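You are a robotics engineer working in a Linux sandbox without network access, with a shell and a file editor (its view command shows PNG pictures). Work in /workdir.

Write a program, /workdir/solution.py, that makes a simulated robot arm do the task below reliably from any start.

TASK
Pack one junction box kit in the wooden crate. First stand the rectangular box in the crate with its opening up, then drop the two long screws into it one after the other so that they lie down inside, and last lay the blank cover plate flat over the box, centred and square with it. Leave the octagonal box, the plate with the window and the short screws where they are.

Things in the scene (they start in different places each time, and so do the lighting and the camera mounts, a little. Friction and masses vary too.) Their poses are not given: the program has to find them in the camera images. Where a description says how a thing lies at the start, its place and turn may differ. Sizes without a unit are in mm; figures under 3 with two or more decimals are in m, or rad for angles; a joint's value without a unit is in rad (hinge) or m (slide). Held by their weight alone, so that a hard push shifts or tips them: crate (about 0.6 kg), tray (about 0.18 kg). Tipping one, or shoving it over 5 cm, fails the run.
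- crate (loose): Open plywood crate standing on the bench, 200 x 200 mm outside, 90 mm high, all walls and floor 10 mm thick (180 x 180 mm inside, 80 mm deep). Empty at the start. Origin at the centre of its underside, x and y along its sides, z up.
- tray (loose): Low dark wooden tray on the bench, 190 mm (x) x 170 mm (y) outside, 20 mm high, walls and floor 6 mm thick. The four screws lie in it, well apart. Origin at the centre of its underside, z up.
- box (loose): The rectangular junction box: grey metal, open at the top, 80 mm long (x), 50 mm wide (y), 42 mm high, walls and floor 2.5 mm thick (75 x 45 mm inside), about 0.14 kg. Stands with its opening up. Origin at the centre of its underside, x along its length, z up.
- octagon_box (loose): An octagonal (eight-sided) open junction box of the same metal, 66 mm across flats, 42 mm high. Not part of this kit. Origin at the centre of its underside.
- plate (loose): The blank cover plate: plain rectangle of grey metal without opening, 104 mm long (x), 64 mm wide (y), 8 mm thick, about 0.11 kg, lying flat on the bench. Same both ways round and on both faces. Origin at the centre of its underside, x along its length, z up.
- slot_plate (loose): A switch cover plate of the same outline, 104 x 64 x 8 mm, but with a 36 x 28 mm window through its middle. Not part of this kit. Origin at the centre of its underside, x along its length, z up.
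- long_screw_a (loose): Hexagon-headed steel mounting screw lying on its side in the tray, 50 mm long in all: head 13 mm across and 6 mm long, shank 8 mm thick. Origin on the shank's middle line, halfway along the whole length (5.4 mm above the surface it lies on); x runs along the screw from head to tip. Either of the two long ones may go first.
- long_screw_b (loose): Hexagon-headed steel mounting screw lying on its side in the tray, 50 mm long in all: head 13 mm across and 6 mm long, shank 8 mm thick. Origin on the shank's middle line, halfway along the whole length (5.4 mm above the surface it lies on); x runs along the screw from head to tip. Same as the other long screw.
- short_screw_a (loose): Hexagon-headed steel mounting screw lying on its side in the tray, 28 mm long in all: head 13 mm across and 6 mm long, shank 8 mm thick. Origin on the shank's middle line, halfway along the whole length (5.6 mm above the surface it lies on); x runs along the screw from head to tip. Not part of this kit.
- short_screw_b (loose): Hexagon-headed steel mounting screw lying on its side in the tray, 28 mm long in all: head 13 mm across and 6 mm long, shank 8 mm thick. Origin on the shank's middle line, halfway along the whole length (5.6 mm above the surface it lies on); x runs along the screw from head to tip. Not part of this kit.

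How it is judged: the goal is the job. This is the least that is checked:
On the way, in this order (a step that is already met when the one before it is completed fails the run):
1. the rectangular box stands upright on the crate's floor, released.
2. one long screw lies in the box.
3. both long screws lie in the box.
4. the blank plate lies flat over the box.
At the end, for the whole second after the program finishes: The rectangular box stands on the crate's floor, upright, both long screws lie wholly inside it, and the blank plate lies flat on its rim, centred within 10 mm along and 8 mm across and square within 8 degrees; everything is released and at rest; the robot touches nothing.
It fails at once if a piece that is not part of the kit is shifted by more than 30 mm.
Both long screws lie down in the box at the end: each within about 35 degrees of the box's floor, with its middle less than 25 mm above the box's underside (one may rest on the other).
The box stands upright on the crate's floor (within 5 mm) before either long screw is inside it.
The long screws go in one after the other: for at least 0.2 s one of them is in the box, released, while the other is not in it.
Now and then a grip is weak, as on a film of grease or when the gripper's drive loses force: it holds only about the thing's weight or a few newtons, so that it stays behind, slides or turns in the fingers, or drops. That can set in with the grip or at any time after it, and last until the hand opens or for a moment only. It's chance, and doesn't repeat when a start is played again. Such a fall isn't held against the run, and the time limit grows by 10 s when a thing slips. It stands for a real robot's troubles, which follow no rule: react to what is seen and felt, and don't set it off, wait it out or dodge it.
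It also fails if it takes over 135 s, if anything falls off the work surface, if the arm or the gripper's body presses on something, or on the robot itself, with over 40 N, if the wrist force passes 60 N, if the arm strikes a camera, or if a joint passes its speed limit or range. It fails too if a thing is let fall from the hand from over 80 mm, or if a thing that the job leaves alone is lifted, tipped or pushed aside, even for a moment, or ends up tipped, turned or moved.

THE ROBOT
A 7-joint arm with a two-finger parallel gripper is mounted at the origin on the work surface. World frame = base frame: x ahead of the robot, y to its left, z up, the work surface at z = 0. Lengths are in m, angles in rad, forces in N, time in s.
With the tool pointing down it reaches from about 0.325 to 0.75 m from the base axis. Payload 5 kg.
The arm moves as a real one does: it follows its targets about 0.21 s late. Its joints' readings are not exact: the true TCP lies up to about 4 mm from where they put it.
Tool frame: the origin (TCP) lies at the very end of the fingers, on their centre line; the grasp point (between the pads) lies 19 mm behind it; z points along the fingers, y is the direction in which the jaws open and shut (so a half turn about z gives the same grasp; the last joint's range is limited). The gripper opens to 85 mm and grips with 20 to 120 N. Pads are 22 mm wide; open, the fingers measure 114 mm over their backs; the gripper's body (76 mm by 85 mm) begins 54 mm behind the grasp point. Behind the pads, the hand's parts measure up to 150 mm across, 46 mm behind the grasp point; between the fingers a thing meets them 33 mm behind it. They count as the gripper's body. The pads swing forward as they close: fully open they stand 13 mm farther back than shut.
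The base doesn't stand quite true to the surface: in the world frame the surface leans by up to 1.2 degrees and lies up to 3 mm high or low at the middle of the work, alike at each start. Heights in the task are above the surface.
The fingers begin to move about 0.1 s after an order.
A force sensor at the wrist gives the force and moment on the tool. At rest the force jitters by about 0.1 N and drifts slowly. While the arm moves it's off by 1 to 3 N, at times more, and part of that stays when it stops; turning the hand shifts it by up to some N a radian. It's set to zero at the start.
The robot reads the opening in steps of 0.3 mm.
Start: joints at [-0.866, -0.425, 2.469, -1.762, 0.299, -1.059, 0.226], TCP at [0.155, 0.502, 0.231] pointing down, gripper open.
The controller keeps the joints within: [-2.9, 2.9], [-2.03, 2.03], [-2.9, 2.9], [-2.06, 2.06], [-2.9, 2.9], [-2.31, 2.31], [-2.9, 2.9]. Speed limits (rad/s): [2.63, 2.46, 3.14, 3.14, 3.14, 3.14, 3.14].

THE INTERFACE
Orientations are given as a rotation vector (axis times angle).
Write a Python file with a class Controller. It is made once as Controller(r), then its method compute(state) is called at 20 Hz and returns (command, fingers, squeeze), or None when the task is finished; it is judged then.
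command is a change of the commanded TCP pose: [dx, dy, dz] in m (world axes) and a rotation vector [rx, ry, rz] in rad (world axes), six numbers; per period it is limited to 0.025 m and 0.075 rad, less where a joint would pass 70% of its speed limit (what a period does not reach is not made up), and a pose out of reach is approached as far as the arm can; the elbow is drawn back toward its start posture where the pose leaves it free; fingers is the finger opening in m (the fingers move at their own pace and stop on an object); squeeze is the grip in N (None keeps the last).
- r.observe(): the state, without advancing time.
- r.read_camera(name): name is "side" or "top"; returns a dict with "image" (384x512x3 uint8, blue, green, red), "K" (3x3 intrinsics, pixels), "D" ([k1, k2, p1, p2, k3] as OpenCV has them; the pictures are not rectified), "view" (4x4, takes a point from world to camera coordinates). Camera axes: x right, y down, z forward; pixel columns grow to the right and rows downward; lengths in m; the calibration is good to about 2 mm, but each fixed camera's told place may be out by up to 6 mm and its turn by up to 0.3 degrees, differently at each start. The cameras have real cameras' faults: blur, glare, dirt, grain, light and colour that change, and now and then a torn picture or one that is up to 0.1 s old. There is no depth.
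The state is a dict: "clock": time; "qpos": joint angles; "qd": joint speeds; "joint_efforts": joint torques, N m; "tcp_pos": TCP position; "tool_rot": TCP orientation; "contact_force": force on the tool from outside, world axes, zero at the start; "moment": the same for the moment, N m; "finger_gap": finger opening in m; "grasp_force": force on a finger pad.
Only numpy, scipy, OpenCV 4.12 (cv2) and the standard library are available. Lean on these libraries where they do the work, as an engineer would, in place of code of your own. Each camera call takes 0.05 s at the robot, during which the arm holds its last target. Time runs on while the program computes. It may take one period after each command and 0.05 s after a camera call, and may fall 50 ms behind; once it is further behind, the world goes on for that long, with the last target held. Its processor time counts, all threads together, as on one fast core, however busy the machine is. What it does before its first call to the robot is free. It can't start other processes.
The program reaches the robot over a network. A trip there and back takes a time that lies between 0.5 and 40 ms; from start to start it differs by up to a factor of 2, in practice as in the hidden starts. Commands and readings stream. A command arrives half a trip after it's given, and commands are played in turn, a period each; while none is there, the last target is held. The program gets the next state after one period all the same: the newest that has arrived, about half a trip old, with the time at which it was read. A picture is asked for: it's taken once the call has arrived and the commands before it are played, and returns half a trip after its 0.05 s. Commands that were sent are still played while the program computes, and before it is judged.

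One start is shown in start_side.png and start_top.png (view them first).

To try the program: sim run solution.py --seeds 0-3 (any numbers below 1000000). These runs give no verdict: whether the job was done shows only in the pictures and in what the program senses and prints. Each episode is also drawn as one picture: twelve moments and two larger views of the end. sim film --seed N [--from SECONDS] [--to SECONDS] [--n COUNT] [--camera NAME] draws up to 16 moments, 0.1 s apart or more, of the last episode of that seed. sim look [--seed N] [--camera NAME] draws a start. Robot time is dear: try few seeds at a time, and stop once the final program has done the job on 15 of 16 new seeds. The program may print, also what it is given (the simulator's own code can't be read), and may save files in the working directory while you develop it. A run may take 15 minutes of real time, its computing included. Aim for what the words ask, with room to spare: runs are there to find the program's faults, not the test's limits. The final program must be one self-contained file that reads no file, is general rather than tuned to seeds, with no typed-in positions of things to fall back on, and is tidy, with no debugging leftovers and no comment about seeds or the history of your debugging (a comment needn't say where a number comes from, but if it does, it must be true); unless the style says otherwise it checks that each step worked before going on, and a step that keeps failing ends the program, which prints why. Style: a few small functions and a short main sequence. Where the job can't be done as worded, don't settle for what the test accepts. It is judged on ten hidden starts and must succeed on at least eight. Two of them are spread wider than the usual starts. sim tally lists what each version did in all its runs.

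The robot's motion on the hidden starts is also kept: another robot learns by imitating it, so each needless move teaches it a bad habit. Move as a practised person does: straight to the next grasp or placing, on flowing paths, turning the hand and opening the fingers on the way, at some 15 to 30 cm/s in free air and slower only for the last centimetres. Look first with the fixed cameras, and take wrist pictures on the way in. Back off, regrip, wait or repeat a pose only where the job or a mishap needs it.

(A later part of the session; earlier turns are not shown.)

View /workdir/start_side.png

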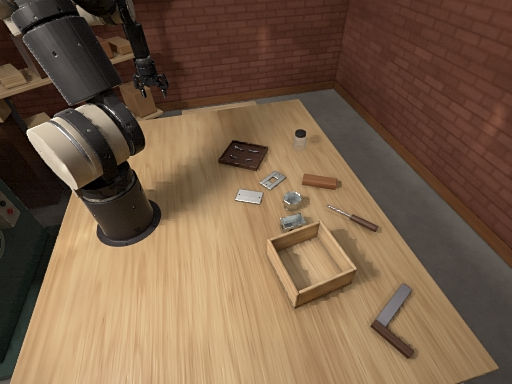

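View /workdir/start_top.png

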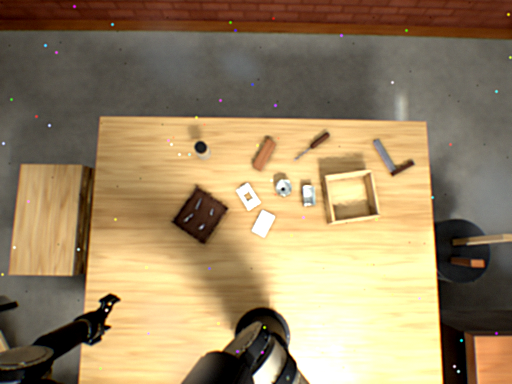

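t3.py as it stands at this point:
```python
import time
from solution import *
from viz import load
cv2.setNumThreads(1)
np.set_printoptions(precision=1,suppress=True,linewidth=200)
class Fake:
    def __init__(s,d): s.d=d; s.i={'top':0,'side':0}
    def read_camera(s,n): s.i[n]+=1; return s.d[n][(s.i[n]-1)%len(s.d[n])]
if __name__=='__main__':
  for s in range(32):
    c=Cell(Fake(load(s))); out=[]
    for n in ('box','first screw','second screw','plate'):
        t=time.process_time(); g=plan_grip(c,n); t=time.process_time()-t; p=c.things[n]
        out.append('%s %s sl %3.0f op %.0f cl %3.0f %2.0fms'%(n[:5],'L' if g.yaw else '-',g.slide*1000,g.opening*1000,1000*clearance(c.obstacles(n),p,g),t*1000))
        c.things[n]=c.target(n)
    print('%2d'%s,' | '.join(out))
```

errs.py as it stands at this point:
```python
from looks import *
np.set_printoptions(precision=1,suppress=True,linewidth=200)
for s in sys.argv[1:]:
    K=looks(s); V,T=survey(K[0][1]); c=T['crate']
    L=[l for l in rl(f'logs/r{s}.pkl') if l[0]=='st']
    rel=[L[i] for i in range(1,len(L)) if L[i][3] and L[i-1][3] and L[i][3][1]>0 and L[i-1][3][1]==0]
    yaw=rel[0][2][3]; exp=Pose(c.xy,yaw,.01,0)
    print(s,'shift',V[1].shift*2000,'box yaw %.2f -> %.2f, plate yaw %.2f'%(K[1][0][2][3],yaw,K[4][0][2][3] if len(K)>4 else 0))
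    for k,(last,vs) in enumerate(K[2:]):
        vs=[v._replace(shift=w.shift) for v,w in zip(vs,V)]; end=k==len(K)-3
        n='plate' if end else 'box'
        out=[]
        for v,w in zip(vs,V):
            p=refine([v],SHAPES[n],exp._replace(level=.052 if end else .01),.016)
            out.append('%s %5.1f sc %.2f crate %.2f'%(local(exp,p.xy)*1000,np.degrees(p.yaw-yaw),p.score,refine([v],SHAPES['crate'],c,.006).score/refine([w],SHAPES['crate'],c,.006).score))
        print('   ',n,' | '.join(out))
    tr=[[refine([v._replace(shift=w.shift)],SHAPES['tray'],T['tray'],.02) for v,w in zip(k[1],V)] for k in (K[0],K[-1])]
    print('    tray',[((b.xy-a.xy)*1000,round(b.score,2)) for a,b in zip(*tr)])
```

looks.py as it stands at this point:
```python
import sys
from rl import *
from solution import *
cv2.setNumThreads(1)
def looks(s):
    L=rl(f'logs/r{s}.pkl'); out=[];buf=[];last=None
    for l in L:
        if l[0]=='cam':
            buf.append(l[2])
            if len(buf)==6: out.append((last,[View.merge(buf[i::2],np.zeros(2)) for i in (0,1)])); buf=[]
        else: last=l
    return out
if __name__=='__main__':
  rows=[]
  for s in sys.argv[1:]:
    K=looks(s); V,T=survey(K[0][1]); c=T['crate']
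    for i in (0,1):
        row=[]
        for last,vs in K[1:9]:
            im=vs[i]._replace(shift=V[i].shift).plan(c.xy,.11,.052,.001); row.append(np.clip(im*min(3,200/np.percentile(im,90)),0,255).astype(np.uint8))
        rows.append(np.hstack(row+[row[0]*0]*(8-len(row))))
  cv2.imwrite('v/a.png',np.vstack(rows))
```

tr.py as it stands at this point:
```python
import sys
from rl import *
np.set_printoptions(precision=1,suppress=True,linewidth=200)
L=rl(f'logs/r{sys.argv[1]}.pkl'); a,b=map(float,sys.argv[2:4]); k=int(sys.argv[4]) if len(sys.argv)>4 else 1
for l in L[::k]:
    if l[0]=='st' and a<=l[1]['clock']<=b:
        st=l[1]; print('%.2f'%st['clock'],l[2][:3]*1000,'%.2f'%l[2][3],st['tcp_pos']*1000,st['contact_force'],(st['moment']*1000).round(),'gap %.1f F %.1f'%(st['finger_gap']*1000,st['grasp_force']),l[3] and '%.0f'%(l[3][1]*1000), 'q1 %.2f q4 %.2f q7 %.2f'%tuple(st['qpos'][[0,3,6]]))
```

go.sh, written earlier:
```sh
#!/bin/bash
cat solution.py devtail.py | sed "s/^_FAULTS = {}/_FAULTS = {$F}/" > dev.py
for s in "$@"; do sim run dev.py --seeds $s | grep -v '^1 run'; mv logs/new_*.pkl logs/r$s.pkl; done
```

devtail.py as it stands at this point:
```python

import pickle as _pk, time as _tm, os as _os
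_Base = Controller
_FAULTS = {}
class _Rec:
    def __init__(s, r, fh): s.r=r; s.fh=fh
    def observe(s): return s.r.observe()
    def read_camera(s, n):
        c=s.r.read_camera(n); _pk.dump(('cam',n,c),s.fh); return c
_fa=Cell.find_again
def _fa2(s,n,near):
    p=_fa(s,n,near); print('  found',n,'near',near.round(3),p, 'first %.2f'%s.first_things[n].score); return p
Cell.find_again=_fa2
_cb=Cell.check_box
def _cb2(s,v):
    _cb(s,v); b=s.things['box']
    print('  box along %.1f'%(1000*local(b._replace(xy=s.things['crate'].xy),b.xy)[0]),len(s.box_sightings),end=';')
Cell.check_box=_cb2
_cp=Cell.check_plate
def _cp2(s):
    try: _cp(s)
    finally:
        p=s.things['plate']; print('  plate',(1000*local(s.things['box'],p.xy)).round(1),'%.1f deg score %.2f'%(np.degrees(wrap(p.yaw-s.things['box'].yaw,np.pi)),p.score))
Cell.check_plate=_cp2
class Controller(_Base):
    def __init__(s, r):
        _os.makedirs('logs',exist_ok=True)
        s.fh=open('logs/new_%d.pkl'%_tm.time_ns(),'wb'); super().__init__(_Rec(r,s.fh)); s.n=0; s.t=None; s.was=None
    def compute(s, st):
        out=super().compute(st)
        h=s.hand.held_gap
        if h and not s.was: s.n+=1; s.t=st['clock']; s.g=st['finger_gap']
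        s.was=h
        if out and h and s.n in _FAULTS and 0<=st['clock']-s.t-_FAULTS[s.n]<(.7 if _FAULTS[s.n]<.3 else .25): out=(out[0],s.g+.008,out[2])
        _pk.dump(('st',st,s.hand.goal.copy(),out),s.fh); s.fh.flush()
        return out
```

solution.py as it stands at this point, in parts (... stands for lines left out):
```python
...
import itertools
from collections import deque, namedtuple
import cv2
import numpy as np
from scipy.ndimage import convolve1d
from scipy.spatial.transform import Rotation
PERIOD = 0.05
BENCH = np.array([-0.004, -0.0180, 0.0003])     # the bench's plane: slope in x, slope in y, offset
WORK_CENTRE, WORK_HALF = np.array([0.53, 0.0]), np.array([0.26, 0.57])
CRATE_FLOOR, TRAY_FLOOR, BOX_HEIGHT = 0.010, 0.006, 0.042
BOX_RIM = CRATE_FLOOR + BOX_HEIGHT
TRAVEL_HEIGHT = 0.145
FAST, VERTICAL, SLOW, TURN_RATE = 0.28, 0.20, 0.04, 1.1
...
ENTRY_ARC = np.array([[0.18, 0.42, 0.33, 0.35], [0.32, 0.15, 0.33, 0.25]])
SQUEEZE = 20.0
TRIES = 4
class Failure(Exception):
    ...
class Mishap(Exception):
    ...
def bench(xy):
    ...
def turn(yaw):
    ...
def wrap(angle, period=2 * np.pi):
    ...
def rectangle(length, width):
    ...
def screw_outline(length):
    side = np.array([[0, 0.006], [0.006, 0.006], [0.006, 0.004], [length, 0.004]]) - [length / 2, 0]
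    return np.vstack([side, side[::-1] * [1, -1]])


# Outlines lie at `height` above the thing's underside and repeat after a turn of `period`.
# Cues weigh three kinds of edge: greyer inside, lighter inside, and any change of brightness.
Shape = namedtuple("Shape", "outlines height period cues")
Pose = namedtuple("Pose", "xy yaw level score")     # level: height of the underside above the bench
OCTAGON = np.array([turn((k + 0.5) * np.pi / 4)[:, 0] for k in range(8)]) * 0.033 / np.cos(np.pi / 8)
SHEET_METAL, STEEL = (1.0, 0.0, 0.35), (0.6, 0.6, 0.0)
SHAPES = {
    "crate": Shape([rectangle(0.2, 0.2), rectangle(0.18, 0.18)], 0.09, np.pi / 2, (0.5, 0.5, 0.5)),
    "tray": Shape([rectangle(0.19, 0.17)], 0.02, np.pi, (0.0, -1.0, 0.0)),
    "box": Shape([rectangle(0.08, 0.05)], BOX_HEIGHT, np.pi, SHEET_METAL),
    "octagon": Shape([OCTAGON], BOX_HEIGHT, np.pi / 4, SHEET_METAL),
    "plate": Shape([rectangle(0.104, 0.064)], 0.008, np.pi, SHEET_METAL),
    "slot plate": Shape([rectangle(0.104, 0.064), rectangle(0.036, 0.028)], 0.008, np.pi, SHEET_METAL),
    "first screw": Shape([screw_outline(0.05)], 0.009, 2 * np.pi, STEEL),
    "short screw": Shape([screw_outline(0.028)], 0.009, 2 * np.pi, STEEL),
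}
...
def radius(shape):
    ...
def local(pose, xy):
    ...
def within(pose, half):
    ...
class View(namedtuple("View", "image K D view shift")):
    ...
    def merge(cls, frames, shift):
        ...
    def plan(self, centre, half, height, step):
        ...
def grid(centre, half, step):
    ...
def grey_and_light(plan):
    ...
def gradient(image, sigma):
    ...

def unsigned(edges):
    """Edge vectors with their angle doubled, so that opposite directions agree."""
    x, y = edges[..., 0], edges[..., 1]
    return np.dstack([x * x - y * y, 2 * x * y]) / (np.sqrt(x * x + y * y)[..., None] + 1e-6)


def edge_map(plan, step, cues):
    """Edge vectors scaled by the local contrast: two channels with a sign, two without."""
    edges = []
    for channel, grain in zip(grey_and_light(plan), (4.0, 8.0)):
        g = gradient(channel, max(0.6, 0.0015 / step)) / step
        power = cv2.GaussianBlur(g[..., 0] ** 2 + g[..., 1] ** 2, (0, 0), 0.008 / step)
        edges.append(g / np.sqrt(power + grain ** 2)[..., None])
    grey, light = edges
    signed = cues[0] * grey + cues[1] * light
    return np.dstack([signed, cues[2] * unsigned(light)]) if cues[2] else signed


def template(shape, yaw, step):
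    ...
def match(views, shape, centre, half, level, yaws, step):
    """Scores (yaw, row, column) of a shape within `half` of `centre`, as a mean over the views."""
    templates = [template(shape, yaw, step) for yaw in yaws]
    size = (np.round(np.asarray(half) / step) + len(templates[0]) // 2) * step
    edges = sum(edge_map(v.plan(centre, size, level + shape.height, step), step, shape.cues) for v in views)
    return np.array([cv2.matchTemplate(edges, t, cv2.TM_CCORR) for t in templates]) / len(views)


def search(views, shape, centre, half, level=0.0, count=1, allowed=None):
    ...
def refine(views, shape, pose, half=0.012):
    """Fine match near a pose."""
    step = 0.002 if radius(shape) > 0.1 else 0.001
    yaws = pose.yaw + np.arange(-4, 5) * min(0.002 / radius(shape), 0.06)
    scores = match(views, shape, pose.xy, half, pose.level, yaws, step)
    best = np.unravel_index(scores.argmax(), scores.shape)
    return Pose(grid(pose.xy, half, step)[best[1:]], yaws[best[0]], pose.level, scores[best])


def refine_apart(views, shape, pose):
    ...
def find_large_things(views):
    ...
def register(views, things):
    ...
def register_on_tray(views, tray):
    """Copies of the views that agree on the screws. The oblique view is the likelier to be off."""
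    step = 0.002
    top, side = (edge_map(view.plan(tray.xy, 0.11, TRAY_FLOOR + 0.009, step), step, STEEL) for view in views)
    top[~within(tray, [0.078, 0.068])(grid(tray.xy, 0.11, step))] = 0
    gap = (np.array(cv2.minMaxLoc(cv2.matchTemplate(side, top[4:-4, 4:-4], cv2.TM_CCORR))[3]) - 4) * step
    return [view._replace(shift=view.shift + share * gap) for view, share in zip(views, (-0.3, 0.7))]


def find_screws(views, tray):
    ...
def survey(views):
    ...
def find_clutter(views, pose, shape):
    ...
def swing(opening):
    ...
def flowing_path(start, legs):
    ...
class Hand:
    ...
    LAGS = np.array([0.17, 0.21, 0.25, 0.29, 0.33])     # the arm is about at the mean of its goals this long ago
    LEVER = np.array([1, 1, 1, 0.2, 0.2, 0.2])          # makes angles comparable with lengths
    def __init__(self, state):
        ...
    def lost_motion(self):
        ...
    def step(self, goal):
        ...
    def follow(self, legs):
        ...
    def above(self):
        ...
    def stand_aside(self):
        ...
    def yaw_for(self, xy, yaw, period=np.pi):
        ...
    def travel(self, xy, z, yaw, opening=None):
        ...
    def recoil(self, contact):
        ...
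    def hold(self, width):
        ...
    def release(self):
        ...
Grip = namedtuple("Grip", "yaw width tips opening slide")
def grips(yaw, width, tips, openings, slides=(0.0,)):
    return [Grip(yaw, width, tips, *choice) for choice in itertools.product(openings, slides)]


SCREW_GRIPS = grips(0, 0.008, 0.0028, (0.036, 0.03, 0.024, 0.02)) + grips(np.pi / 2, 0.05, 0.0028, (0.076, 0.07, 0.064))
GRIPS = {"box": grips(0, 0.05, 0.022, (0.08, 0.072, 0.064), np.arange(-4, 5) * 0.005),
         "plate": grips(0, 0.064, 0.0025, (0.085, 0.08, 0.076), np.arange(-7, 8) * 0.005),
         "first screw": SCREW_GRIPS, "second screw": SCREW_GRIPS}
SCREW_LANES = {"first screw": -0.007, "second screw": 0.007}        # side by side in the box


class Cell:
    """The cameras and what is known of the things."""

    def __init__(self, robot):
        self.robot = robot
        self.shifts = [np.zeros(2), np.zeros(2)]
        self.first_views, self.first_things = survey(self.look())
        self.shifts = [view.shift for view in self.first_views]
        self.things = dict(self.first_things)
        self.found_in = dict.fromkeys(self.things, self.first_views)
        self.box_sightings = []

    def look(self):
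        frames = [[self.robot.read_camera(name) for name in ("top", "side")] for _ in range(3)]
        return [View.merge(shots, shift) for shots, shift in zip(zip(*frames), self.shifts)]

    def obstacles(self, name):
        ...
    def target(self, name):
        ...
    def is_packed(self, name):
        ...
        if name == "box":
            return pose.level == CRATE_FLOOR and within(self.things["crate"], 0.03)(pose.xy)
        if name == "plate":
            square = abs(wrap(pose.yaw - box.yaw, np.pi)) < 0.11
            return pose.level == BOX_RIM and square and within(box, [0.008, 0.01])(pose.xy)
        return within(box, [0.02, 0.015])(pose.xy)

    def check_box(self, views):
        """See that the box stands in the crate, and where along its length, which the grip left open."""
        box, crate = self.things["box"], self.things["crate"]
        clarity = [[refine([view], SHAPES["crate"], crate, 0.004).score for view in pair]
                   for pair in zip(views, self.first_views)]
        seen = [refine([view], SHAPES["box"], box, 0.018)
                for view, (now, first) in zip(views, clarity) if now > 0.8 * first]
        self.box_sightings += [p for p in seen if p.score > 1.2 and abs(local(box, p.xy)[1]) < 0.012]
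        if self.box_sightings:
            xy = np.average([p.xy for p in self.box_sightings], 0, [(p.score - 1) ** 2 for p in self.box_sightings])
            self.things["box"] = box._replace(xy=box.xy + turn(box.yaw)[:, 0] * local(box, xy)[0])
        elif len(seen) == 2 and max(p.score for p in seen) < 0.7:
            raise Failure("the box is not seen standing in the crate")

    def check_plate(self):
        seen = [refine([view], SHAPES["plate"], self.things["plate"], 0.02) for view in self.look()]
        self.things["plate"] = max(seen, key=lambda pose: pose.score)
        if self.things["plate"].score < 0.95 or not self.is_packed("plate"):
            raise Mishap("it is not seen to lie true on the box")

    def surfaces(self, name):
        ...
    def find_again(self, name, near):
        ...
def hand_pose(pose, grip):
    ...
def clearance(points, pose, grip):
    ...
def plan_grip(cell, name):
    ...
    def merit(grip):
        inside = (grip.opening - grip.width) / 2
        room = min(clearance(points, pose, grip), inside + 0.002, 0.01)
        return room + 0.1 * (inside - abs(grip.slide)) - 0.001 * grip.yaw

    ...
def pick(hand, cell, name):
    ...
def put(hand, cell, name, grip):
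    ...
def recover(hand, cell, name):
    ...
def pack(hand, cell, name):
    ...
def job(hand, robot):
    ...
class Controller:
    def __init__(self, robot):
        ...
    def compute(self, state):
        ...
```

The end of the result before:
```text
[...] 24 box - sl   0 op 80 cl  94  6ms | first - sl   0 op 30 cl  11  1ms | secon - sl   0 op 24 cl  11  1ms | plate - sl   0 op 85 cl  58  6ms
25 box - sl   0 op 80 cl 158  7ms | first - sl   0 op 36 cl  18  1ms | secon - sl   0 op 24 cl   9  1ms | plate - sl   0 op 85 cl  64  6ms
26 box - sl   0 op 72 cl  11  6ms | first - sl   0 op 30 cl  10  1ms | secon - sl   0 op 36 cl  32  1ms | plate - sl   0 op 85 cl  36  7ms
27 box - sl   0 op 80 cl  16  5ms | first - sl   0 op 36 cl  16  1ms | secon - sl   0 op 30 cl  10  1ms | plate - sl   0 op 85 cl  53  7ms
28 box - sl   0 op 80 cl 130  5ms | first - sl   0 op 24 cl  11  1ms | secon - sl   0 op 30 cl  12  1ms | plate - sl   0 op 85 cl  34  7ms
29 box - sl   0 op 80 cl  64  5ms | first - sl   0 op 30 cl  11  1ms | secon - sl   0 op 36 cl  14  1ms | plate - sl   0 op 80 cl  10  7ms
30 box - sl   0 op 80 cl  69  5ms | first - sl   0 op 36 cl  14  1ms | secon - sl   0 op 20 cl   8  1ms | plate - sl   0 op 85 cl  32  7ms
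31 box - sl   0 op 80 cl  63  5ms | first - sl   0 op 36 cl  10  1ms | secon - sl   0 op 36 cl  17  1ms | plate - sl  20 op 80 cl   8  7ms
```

```bash
cd /workdir && sed -i 's/inside + 0.002, 0.01)/inside, 0.01)/' solution.py && python t3.py | grep -E ' L |cl +-?[0-6] ' ; ./go.sh 17 2; sim tally | tail -2
```

```text
11 box - sl   0 op 80 cl  26  6ms | first - sl   0 op 24 cl   6  1ms | secon - sl   0 op 30 cl   9  1ms | plate - sl   0 op 85 cl  15  8ms
17 box - sl   0 op 80 cl  23  5ms | first L sl   0 op 76 cl  10  1ms | secon L sl   0 op 64 cl   4  1ms | plate - sl   0 op 85 cl  27  6ms
30 box - sl   0 op 80 cl  69  5ms | first - sl   0 op 36 cl  14  1ms | secon - sl   0 op 24 cl   6  1ms | plate - sl   0 op 85 cl  32  6ms
seed 17: ran (40.78 s, 1.72 s of it while the program computed)
  peaks (forces smoothed over 0.04 s; joint_speed as a share of its limit): {'wrist_N': 26.51, 'joint_speed': 0.55}
  printed:
      box along 0.1 2;  box along 0.6 3;  box along 1.1 5;  plate [-3.3  3.8] -1.9 deg score 1.71
seed 17 drawn, picture: /workdir/pics/film_45_17.png
seed 2: ran (42.43 s, 1.61 s of it while the program computed)
  peaks (forces smoothed over 0.04 s; joint_speed as a share of its limit): {'wrist_N': 23.24, 'joint_speed': 0.38}
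  printed:
      box along -4.2 1;  box along -3.9 2;  box along -3.9 3;  plate [ 5.5 -5.9] 0.0 deg score 1.72
seed 2 drawn, picture: /workdir/pics/film_46_2.png
version 12, dev.py: 2 runs, on seeds 2,17; peak wrist force 26 N, highest fall 30 mm, largest shift of a thing to be left alone 0 mm
The program as it stands hasn't run.
```

View /workdir/pics/film_45_17.png

```bash
cd /workdir && python errs.py 17 2 2>&1 | tail -14; cat > crop.py <<'E'
from looks import *
rows=[]
for s in sys.argv[1:]:
    K=looks(s); V,T=survey(K[0][1]); c=T['crate']; row=[]
    for i in (0,1):
        for last,vs in K[-4:]:
            im=vs[i]._replace(shift=V[i].shift).plan(c.xy,.075,.052,.00065); im=np.clip(im*min(4,220/np.percentile(im,95)),0,255).astype(np.uint8); cv2.putText(im,s,(4,16),0,.6,(0,0,255),2); row.append(im)
    rows.append(np.hstack(row))
cv2.imwrite('v/a.png',np.vstack(rows))
E
python crop.py 17 2
```

View /workdir/v/a.png

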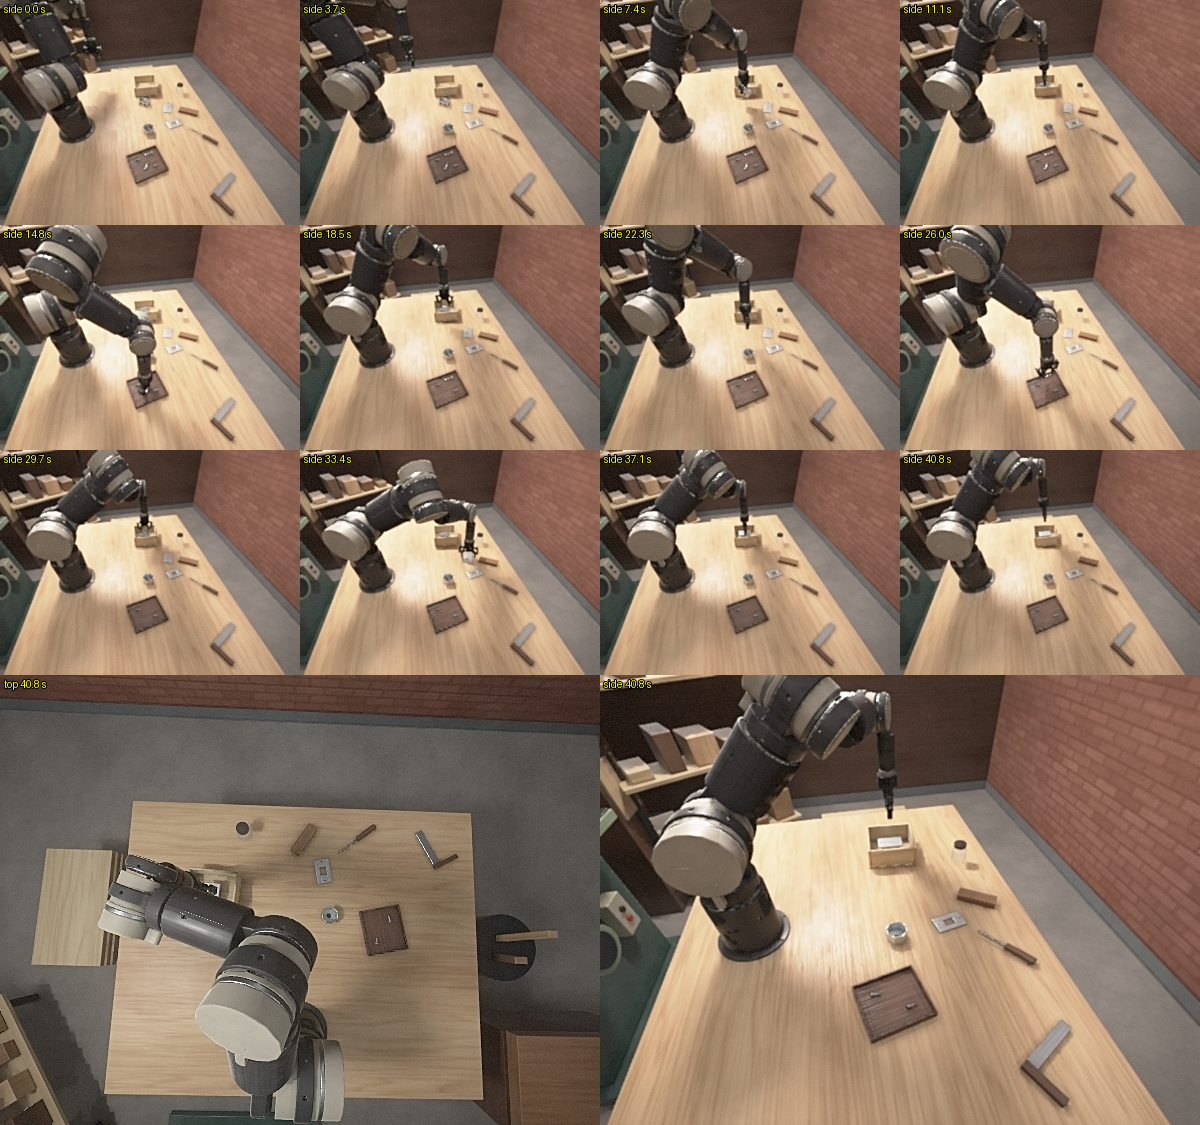

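```text
17 shift [ 6. -1.] box yaw -0.58 -> -0.07, plate yaw -0.07
    box [1.  0.1]   0.0 sc 1.52 crate 0.99 | [10.9 14.8]   9.7 sc 0.33 crate 0.46
    box [2.  0.1]  -2.4 sc 1.40 crate 0.91 | [1.5 7.1]  -7.3 sc 1.34 crate 0.99
    plate [ 2.3 -3.8]   1.9 sc 0.75 crate 0.35 | [-2.3  3.8]  -1.9 sc 1.71 crate 0.91
    tray [(array([0., 2.]), np.float32(1.29)), (array([0., 0.]), np.float32(1.26))]
2 shift [5. 5.] box yaw 0.67 -> 1.34, plate yaw 1.34
    box [-4.2 -8.2]  -2.4 sc 1.38 crate 1.00 | [ 6.9 -7.6]   4.9 sc 1.35 crate 0.71
    box [-4.2 -8.2]  -2.4 sc 1.33 crate 0.99 | [ 6.9 -7.6]   4.9 sc 1.37 crate 0.53
    plate [  1.8 -11.9]  -3.8 sc 0.85 crate 0.48 | [ 1.4 -5.8]   0.0 sc 1.73 crate 0.90
    tray [(array([ 0., -2.]), np.float32(1.27)), (array([0., 0.]), np.float32(1.25))]
```

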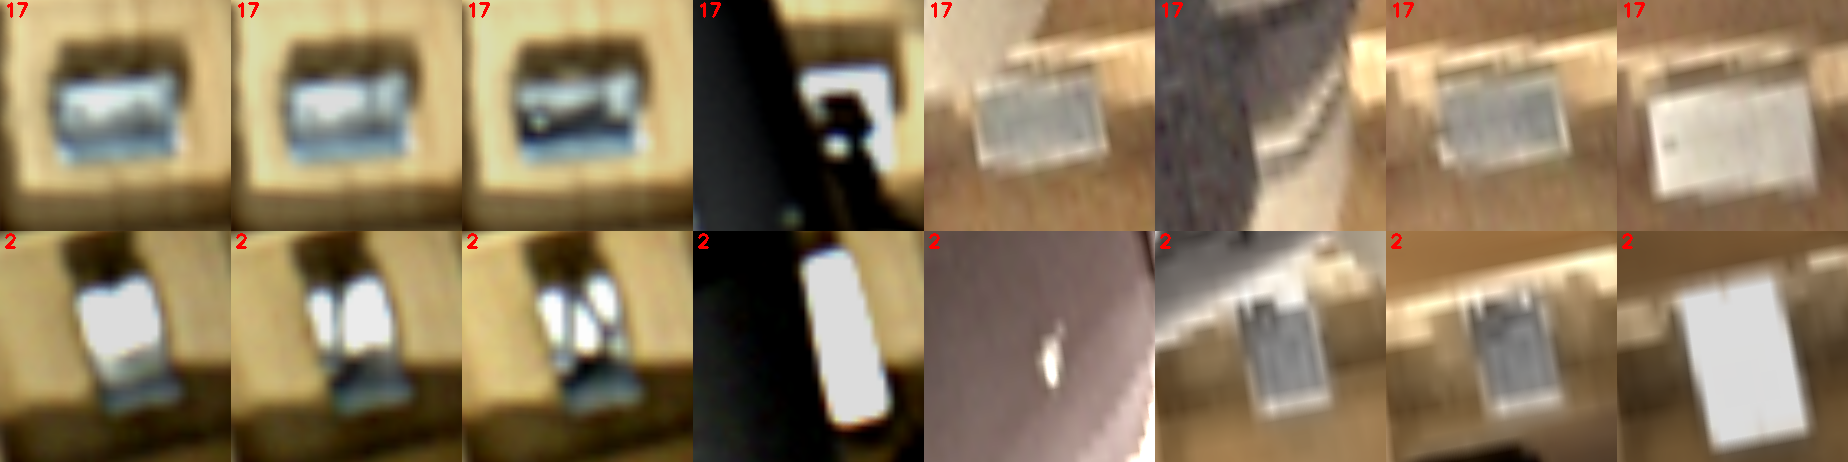

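```bash
cd /workdir && python - <<'E'
s=open('solution.py').read()
def rep(a,b):
    global s
    assert s.count(a)==1,(a,s.count(a))
    s=s.replace(a,b)
a=s.index('    def check_box'); b=s.index('    def check_plate')
s=s[:a]+'''    def check_box(self, views):
        """See that the box stands in the crate, and where along its length, which the grip leaves open."""
        placed, missing = self.box_poses.setdefault("hand", self.things["box"]), 0
        for camera, view, first in zip(CAMERAS, views, self.first_views):
            rim, first_rim = (refine([v], SHAPES["crate"], self.things["crate"], 0.004).score for v in (view, first))
            seen = refine([view], SHAPES["box"], placed, 0.018)
            missing += rim > 0.85 * first_rim and seen.score < 0.7
            if rim > 0.5 * first_rim and seen.score > 1.2 and abs(local(placed, seen.xy)[1]) < 0.012:
                self.box_poses[camera] = max(seen, self.box_poses.get(camera, seen), key=lambda pose: pose.score)
        if missing == len(CAMERAS) and len(self.box_poses) == 1:
            raise Failure("the box is not seen standing in the crate")
        along = np.average([local(placed, pose.xy)[0] for pose in self.box_poses.values()],
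                           weights=[BOX_TRUST[source] for source in self.box_poses])
        self.things["box"] = placed._replace(xy=placed.xy + turn(placed.yaw)[:, 0] * along)

'''+s[b:]
rep('self.box_sightings = []','self.box_poses = {}')
rep('for name in ("top", "side")]','for name in CAMERAS]')
rep('''# side by side in the box
''','''# side by side in the box
CAMERAS = ("top", "side")
BOX_TRUST = {"hand": 1.0, "top": 0.7, "side": 4.0}      # from above, glare in the box blurs its rim
''')
open('solution.py','w').write(s)
E
sed -i "s/len(s.box_sightings)/{k:round(1000*local(s.box_poses['hand'],p.xy)[0],1).item() for k,p in s.box_poses.items() if k!='hand'}/" devtail.py
F="1:0.0,3:0.0,5:2.0,7:1.3" ./go.sh 3; sim tally | tail -2
```

```text
seed 3: ran (66.68 s, 4.33 s of it while the program computed)
  peaks (forces smoothed over 0.04 s; joint_speed as a share of its limit): {'wrist_N': 25.91, 'joint_speed': 0.41}
  printed:
    The box: it slipped from the fingers.
      found box near [ 0.549 -0.005] Pose(xy=array([ 0.54428665, -0.00368886]), yaw=np.float64(2.6281751962845266), level=0.0, score=np.float32(1.2763271)) first 1.28
      box along -1.5 {'top': 0.1, 'side': -2.1};The first screw: it slipped from the fingers.
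      found first screw near [0.518 0.371] Pose(xy=array([0.52254106, 0.37409371]), yaw=np.float64(4.3791897595494085), level=0.006, score=np.float32(1.4149575)) first 1.43
      box along -1.5 {'top': 0.1, 'side': -2.1};  box along -1.5 {'top': 0.1, 'side': -2.1};The second screw: it slipped from the fingers.
      found second screw near [0.526 0.056] Pose(xy=array([ 0.55578209, -0.01177517]), yaw=np.float64(4.716925762920858), level=0.0, score=np.float32(1.0386881)) first 1.18
      box along -1.5 {'top': 0.1, 'side': -2.1};The second screw: the fingers did not close on it.
      found second screw near [ 0.556 -0.012] Pose(xy=array([ 0.55576162, -0.0236982 ]), yaw=np.float64(4.713075291762655), level=0.0, score=np.float32(1.015491)) first 1.18
      box along -1.5 {'top': 0.1, 'side': -2.1};The second screw: the fingers did not close on it.
      found second screw near [ 0.556 -0.024] Pose(xy=array([ 0.55552471, -0.01827569]), yaw=np.float64(4.715396210547369), level=0.0, score=np.float32(1.0460737)) first 1.18
      box along -1.5 {'top': 0.1, 'side': -2.1};The second screw: the fingers did not close on it.
      found second screw near [ 0.555 -0.018] Pose(xy=array([ 0.55502974, -0.02671074]), yaw=np.float64(4.713937280874418), level=0.0, score=np.float32(1.0162545)) first 1.18
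    Stopped: the second screw could not be packed in 4 tries.
seed 3 drawn, picture: /workdir/pics/film_47_3.png
version 13, dev.py: 1 runs, on seeds 3; peak wrist force 26 N, highest fall 118 mm, largest shift of a thing to be left alone 0 mm
The program as it stands hasn't run.
```

```bash
cd /workdir && python - <<'E'
from looks import *
K=looks(3); V,T=survey(K[0][1]); row=[]
for i in (0,1):
  row.append([])
  for last,vs in K[-7:]:
    im=vs[i]._replace(shift=V[i].shift).plan(np.array([.555,-.018]),.08,.006,.00065); row[i].append(np.clip(im*min(4,220/np.percentile(im,95)),0,255).astype(np.uint8))
    if i==0: print(last[1]['clock'])
cv2.imwrite('v/a.png',np.vstack([np.hstack(r) for r in row]))
E
python tr.py 3 46 51 2
```

View /workdir/v/a.png

```text
43.975
47.5583
50.8167
54.4583
57.7083
61.275
64.5417
46.01 [547.3   3.5 140.6] 1.51 [515.7  61.4 159.6] [0.3 0.2 1.2] [-7.  5.  5.] gap 30.0 F 0.0 30 q1 -0.68 q4 -1.99 q7 -0.46
46.11 [553.3  -7.3 127.2] 1.56 [528.6  38.2 153.7] [-1.3  1.4 -0.9] [-22.  -4.  -3.] gap 30.0 F 0.0 30 q1 -0.73 q4 -1.97 q7 -0.57
46.21 [555.5 -11.2 109.6] 1.57 [539.7  17.5 145.7] [0.3 0.1 0.9] [-28. -27.   6.] gap 30.0 F 0.0 30 q1 -0.76 q4 -1.95 q7 -0.67
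46.31 [555.8 -11.8  90. ] 1.58 [547.7   2.6 134.3] [ 0.5 -0.   0.2] [-16. -50.  -0.] gap 30.0 F 0.0 30 q1 -0.78 q4 -1.94 q7 -0.74
46.41 [555.8 -11.8  70. ] 1.58 [552.3  -6.5 119.4] [ 0.2 -0.1  0.5] [-30. -14.  -7.] gap 30.0 F 0.0 30 q1 -0.78 q4 -1.94 q7 -0.77
46.51 [555.8 -11.8  50.2] 1.58 [555.  -11.1 102.1] [-0.7 -0.6 -0.2] [-37.  -4.  -0.] gap 30.0 F 0.0 30 q1 -0.77 q4 -1.94 q7 -0.77
46.61 [555.8 -11.8  32.2] 1.58 [555.9 -12.7  83.4] [-0.1 -0.2 -0.1] [-5.  3. -5.] gap 30.0 F 0.0 30 q1 -0.76 q4 -1.95 q7 -0.75
46.71 [555.8 -11.8  18.5] 1.58 [556.4 -12.8  64.2] [-0.7  0.1 -0.4] [ 2. -3. -3.] gap 30.0 F 0.0 30 q1 -0.74 q4 -1.96 q7 -0.74
46.81 [555.8 -11.8   9.8] 1.58 [556.2 -12.6  45.4] [-0.   0.7  0.7] [-4.  0. -2.] gap 30.0 F 0.0 30 q1 -0.73 q4 -1.97 q7 -0.72
46.91 [555.8 -11.8   5.1] 1.58 [555.4 -11.9  28.8] [ 0.2  0.3 -1. ] [ 6. -6. -5.] gap 30.0 F 0.0 30 q1 -0.71 q4 -1.97 q7 -0.70
47.01 [555.8 -11.8   2.6] 1.58 [554.7 -11.3  16.4] [-0.4  0.1 -0.6] [2. 3. 5.] gap 30.0 F 0.0 30 q1 -0.70 q4 -1.98 q7 -0.68
47.11 [555.8 -11.8   1.4] 1.58 [554.8 -11.2   8.9] [-0.3 -0.2 -0.9] [ 5.  8. -2.] gap 30.0 F 0.0 30 q1 -0.70 q4 -1.98 q7 -0.68
47.21 [555.8 -11.8   1.1] 1.58 [555.6 -11.7   5.6] [ 0.2 -0.2 -0.2] [ 1.  0. -3.] gap 30.0 F 0.0 30 q1 -0.69 q4 -1.98 q7 -0.67
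47.31 [555.8 -11.8   1.1] 1.58 [556.4 -12.4   4.1] [-0.5 -0.2 -0.1] [-5.  2. -6.] gap 30.0 F 0.0 30 q1 -0.69 q4 -1.98 q7 -0.67
47.41 [555.8 -11.8   1.1] 1.58 [556.6 -12.6   3.2] [-0.1  0.2 -0.1] [-0.  2. -6.] gap 30.0 F 0.0 30 q1 -0.69 q4 -1.98 q7 -0.66
47.51 [555.8 -11.8   1.1] 1.58 [556.3 -12.4   2.3] [-0.1  0.2 -0.1] [-3. 12. -2.] gap 30.0 F 0.0 30 q1 -0.69 q4 -1.98 q7 -0.66
47.61 [555.8 -11.8   1.1] 1.58 [556.  -12.1   1.6] [-0.3 -0.2 -0. ] [2. 4. 1.] gap 30.0 F 0.0 0 q1 -0.69 q4 -1.98 q7 -0.66
48.27 [555.8 -11.8   1.1] 1.58 [555.5 -11.7   0.6] [-0.1 -0.   0.1] [ 2. -1.  2.] gap 0.0 F 0.0 16 q1 -0.69 q4 -1.98 q7 -0.66
48.37 [555.8 -11.8   1.1] 1.58 [555.5 -11.7   0.6] [ 0.1 -0.  -0.2] [-1.  7. -1.] gap 3.7 F 0.0 16 q1 -0.69 q4 -1.98 q7 -0.66
48.47 [555.8 -11.8   1.7] 1.58 [555.5 -11.7   0.6] [-0.   0.1  0.2] [-0.  4. -2.] gap 15.8 F 0.0 16 q1 -0.69 q4 -1.98 q7 -0.66
48.57 [555.8 -11.8   5.7] 1.58 [555.5 -11.7   0.6] [-0.1 -0.1 -0. ] [2. 1. 7.] gap 15.8 F 0.0 16 q1 -0.69 q4 -1.98 q7 -0.66
48.67 [555.8 -11.8  15.7] 1.58 [555.5 -11.6   0.7] [-0.1 -0.4 -0.2] [-16.  -1.  -5.] gap 15.8 F 0.0 16 q1 -0.69 q4 -1.98 q7 -0.66
48.77 [555.8 -11.8  31.7] 1.58 [554.5 -10.5   2.5] [-0.4 -0.1 -0.7] [-5.  2. -0.] gap 15.8 F 0.0 16 q1 -0.69 q4 -1.98 q7 -0.67
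48.87 [555.8 -11.8  51.1] 1.58 [553.8  -9.7   9. ] [ 0.2  0.1 -1.3] [ 9.  5. -4.] gap 15.8 F 0.0 16 q1 -0.70 q4 -1.98 q7 -0.68
48.97 [555.8 -11.8  71.1] 1.58 [553.6  -9.9  21.6] [-0.7 -0.1 -1.5] [ 8. 18.  3.] gap 15.8 F 0.0 16 q1 -0.71 q4 -1.98 q7 -0.69
49.07 [555.8 -11.8  91.1] 1.58 [554.8 -11.1  39.2] [-0.5 -0.4 -0.9] [-2. -4. -2.] gap 15.8 F 0.0 16 q1 -0.72 q4 -1.97 q7 -0.71
49.17 [555.4 -11.1 110.7] 1.58 [555.9 -12.1  59. ] [ 0.3 -0.1 -1. ] [-1. -0. -1.] gap 15.8 F 0.0 16 q1 -0.74 q4 -1.97 q7 -0.73
49.27 [553.1  -6.9 128.1] 1.59 [556.4 -12.5  79.2] [0.6 0.4 1.4] [-4.  1.  0.] gap 15.8 F 0.0 16 q1 -0.75 q4 -1.96 q7 -0.76
49.37 [546.9   4.2 141.3] 1.61 [556.3 -12.3  98.8] [-0.9  0.6  0.2] [-10.  -4.   1.] gap 15.8 F 0.0 16 q1 -0.77 q4 -1.94 q7 -0.78
49.47 [536.6  22.7 150.1] 1.65 [554.6  -9.6 116.9] [0.1 0.2 0.5] [-40. -12.   0.] gap 15.8 F 0.0 16 q1 -0.78 q4 -1.94 q7 -0.80
49.57 [523.8  45.6 156.1] 1.70 [550.8  -2.1 132.2] [ 0.4 -0.8  1.1] [-54. -21.  -2.] gap 15.8 F 0.0 16 q1 -0.79 q4 -1.94 q7 -0.82
49.67 [510.5  69.6 161.5] 1.75 [543.1  11.6 143.7] [-0.5 -0.6  0.1] [-20. -23.   7.] gap 15.8 F 0.0 16 q1 -0.79 q4 -1.95 q7 -0.83
49.77 [497.1  93.6 166.8] 1.80 [532.1  30.  152. ] [-0.2 -1.3 -0.8] [-17. -11.   0.] gap 15.8 F 0.0 16 q1 -0.78 q4 -1.98 q7 -0.85
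49.87 [483.7 117.7 172.2] 1.86 [520.   52.2 158.6] [-0.9 -1.1 -0.6] [-14.   1.  -1.] gap 15.8 F 0.0 16 q1 -0.76 q4 -2.01 q7 -0.86
49.97 [470.4 141.7 177.6] 1.91 [507.2  75.6 164.3] [ 0.4 -1.  -2. ] [-8.  8. -0.] gap 15.8 F 0.0 16 q1 -0.72 q4 -2.03 q7 -0.88
50.07 [457.  165.7 182.9] 1.96 [494.1  99.4 169.9] [-1.3  0.6 -0.1] [ 4.  6. -0.] gap 15.8 F 0.0 16 q1 -0.67 q4 -2.04 q7 -0.91
50.17 [443.7 189.6 188.3] 2.01 [481.  123.2 175.6] [ 0.2 -0.6  0.6] [-2.  8. -0.] gap 15.8 F 0.0 16 q1 -0.61 q4 -2.05 q7 -0.95
50.27 [431.3 211.9 193.2] 2.06 [467.8 147.8 181.6] [-1.4 -0.1  0.7] [-2.  6.  3.] gap 15.8 F 0.0 16 q1 -0.55 q4 -2.05 q7 -0.97
50.37 [421.7 229.  197.1] 2.10 [454.5 172.6 187.1] [-1.7  0.4 -0.1] [ 1. 19.  3.] gap 15.8 F 0.0 16 q1 -0.49 q4 -2.05 q7 -0.99
50.47 [416.4 238.6 199.2] 2.12 [442.  196.3 192.2] [-1.1  0.   1.8] [39. 14.  6.] gap 15.8 F 0.0 16 q1 -0.45 q4 -2.05 q7 -1.01
50.57 [414.6 241.8 199.9] 2.12 [430.5 215.8 196.1] [-1.6  1.1  0.4] [48. 30.  3.] gap 15.8 F 0.0 16 q1 -0.41 q4 -2.05 q7 -1.01
50.67 [414.4 242.2 200. ] 2.13 [422.3 229.5 198.5] [-0.8  1.  -0.1] [50. 45.  6.] gap 15.8 F 0.0 16 q1 -0.39 q4 -2.05 q7 -1.01
50.77 [414.4 242.2 200. ] 2.13 [417.8 236.6 199.3] [-0.6  0.4 -0.2] [39. 28.  3.] gap 15.8 F 0.0 16 q1 -0.38 q4 -2.05 q7 -1.01
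50.87 [414.5 242.  200. ] 2.13 [415.9 239.  199.1] [-0.6  0.  -0.5] [11. 14. -3.] gap 15.8 F 0.0 30 q1 -0.37 q4 -2.05 q7 -1.01
```

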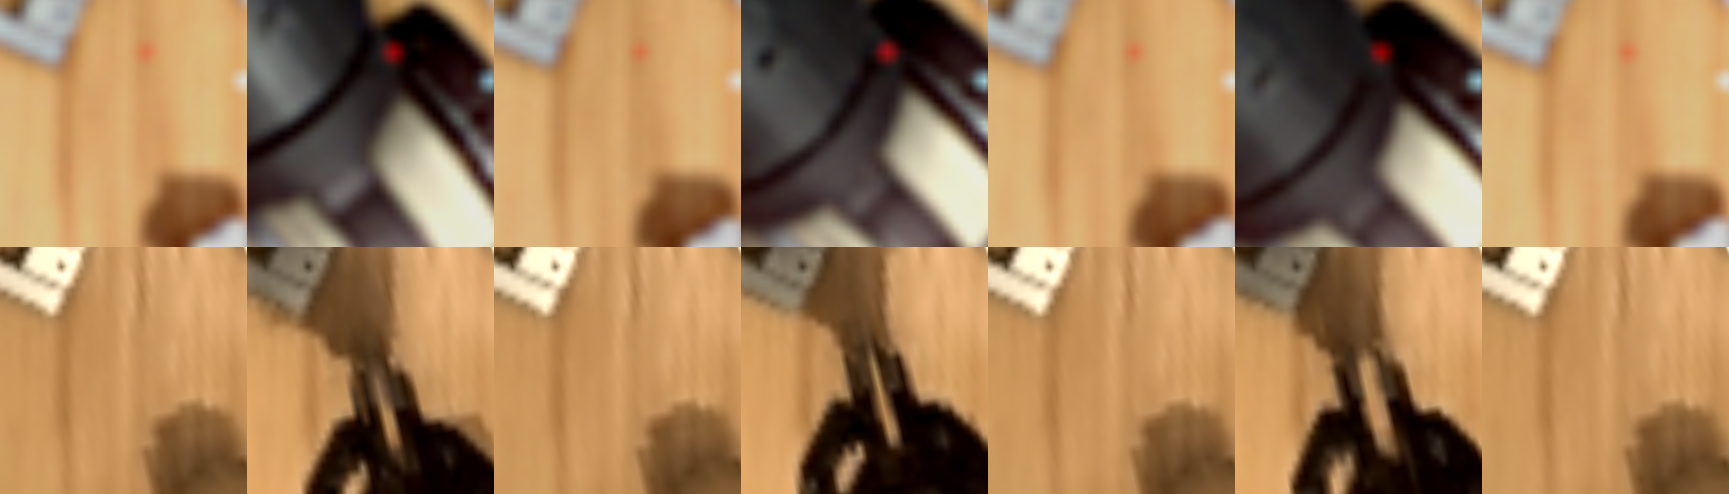

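```bash
cd /workdir && python - <<'E'
from looks import *
K=looks(3); V,T=survey(K[0][1]); row=[]
for i in (0,1):
  row.append([])
  for last,vs in (K[0],K[-7]):
    im=vs[i]._replace(shift=V[i].shift).plan(np.array([.526,.056]),.22,.006,.0008); row[i].append(np.clip(im*min(4,220/np.percentile(im,95)),0,255).astype(np.uint8))
cv2.imwrite('v/a.png',np.vstack([np.hstack(r) for r in row]))
E
```

View /workdir/v/a.png

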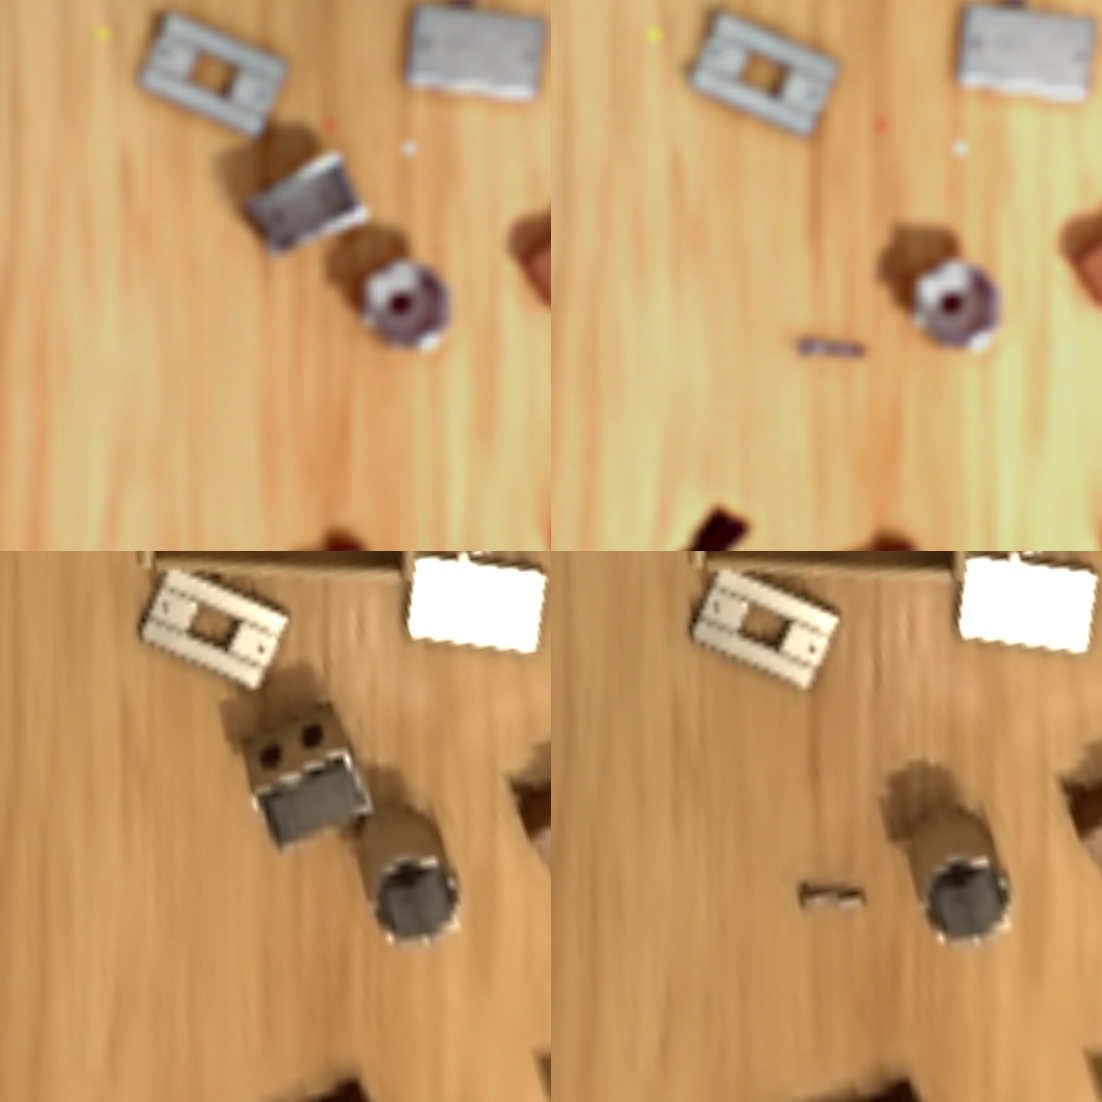

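```bash
cd /workdir && python - <<'E'
s=open('solution.py').read()
def rep(a,b):
    global s
    assert s.count(a)==1,(a,s.count(a))
    s=s.replace(a,b)
rep('''Shape = namedtuple("Shape", "outlines height period cues")''','''# An edge fainter than `faint`, in log colour per metre, counts for little.
Shape = namedtuple("Shape", "outlines height period cues faint", defaults=[4.0])''')
rep('def edge_map(plan, step, cues):','def edge_map(plan, step, shape):')
rep('''    edges = []
    for channel, grain in zip(grey_and_light(plan), (4.0, 8.0)):''','''    edges, cues = [], shape.cues
    for channel, faint in zip(grey_and_light(plan), (shape.faint, 2 * shape.faint)):''')
rep('power + grain ** 2','power + faint ** 2')
rep('step), step, shape.cues) for','step), step, shape) for')
rep('''    step = 0.002
    top, side = (edge_map(view.plan(tray.xy, 0.11, TRAY_FLOOR + 0.009, step), step, STEEL) for view in views)''','''    step, screw = 0.002, SHAPES["short screw"]
    top, side = (edge_map(view.plan(tray.xy, 0.11, TRAY_FLOOR + screw.height, step), step, screw) for view in views)''')
open('solution.py','w').write(s)
E
cp logs/r3.pkl logs/r903.pkl
cat > t6.py <<'E'
from looks import *
np.set_printoptions(precision=3,suppress=True,linewidth=200)
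K=looks(903); V,T=survey(K[0][1]); vs=[v._replace(shift=w.shift) for v,w in zip(K[-7][1],V)]
for cues in ((1,0,.35),(.8,-.5,0),(.8,-.3,.3),(1,0,0),(.8,0,.8)):
  for faint in (4,12,25):
    sh=SHAPES['first screw']._replace(cues=cues,faint=faint)
    P=[refine_apart(vs,sh,p) for p in search(vs,sh,np.array([.526,.056]),.2,0,5)]
    print(cues,faint,' | '.join('%s %.2f/%.2f'%(p.xy,p.score,refine_apart(V,sh,p).score) for p in P))
E
python t6.py
```

```text
(1, 0, 0.35) 4 [0.53  0.114] 1.28/0.13 | [0.59  0.182] 1.23/1.26 | [ 0.555 -0.012] 1.19/0.35 | [ 0.556 -0.051] 1.12/0.52 | [ 0.511 -0.121] 1.01/1.02
(1, 0, 0.35) 12 [0.53  0.114] 1.19/0.08 | [ 0.637 -0.123] 0.99/1.00 | [ 0.511 -0.121] 0.96/0.97 | [ 0.489 -0.07 ] 0.93/0.92 | [ 0.707 -0.092] 0.95/0.94
(1, 0, 0.35) 25 [0.53  0.114] 1.02/0.05 | [ 0.637 -0.123] 0.90/0.91 | [ 0.511 -0.121] 0.86/0.86 | [ 0.464 -0.14 ] 0.77/0.75 | [ 0.49 -0.07] 0.80/0.81
(0.8, -0.5, 0) 4 [0.529 0.114] 0.96/0.11 | [0.641 0.102] 0.53/0.52 | [ 0.428 -0.119] 0.48/0.49 | [ 0.636 -0.133] 0.47/0.47 | [ 0.513 -0.122] 0.43/0.42
(0.8, -0.5, 0) 12 [0.528 0.114] 0.86/0.07 | [0.641 0.102] 0.48/0.49 | [ 0.635 -0.127] 0.45/0.45 | [ 0.428 -0.118] 0.45/0.46 | [ 0.513 -0.121] 0.42/0.41
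(0.8, -0.5, 0) 25 [0.528 0.114] 0.70/0.04 | [ 0.636 -0.124] 0.41/0.41 | [ 0.428 -0.119] 0.41/0.41 | [ 0.513 -0.12 ] 0.39/0.38 | [0.64  0.102] 0.38/0.40
(0.8, -0.3, 0.3) 4 [0.529 0.114] 1.09/0.06 | [ 0.555 -0.011] 0.74/0.21 | [0.59  0.181] 0.75/0.77 | [ 0.637 -0.135] 0.69/0.68 | [ 0.556 -0.051] 0.67/0.30
(0.8, -0.3, 0.3) 12 [0.529 0.114] 0.98/0.05 | [ 0.637 -0.135] 0.65/0.65 | [ 0.512 -0.121] 0.62/0.63 | [ 0.43 -0.12] 0.62/0.62 | [ 0.49  -0.069] 0.59/0.58
(0.8, -0.3, 0.3) 25 [0.529 0.114] 0.81/0.03 | [ 0.637 -0.135] 0.59/0.60 | [ 0.512 -0.121] 0.56/0.56 | [ 0.43 -0.12] 0.55/0.55 | [ 0.49  -0.069] 0.52/0.53
(1, 0, 0) 4 [0.528 0.114] 1.09/0.22 | [ 0.555 -0.011] 0.99/0.29 | [0.59  0.181] 0.99/1.02 | [ 0.557 -0.052] 0.90/0.49 | [ 0.419 -0.024] 0.87/0.90
(1, 0, 0) 12 [0.528 0.114] 1.04/0.12 | [ 0.637 -0.124] 0.82/0.82 | [ 0.511 -0.12 ] 0.79/0.79 | [ 0.431 -0.12 ] 0.81/0.83 | [ 0.517 -0.08 ] 0.78/0.79
(1, 0, 0) 25 [0.529 0.114] 0.90/0.06 | [ 0.637 -0.124] 0.76/0.76 | [ 0.511 -0.12 ] 0.72/0.72 | [ 0.431 -0.12 ] 0.73/0.74 | [ 0.517 -0.08 ] 0.69/0.72
(0.8, 0, 0.8) 4 [0.531 0.114] 1.32/-0.03 | [0.59  0.182] 1.33/1.37 | [ 0.556 -0.05 ] 1.22/0.50 | [ 0.555 -0.013] 1.26/0.38 | [ 0.489 -0.071] 1.13/1.06
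(0.8, 0, 0.8) 12 [0.531 0.114] 1.20/0.01 | [ 0.511 -0.12 ] 1.03/1.05 | [ 0.489 -0.071] 1.01/0.99 | [ 0.637 -0.123] 1.05/1.05 | [ 0.444 -0.091] 0.96/0.97
(0.8, 0, 0.8) 25 [0.531 0.114] 0.99/0.01 | [ 0.511 -0.12 ] 0.89/0.91 | [ 0.637 -0.123] 0.94/0.94 | [ 0.465 -0.14 ] 0.83/0.81 | [ 0.489 -0.071] 0.83/0.85
```

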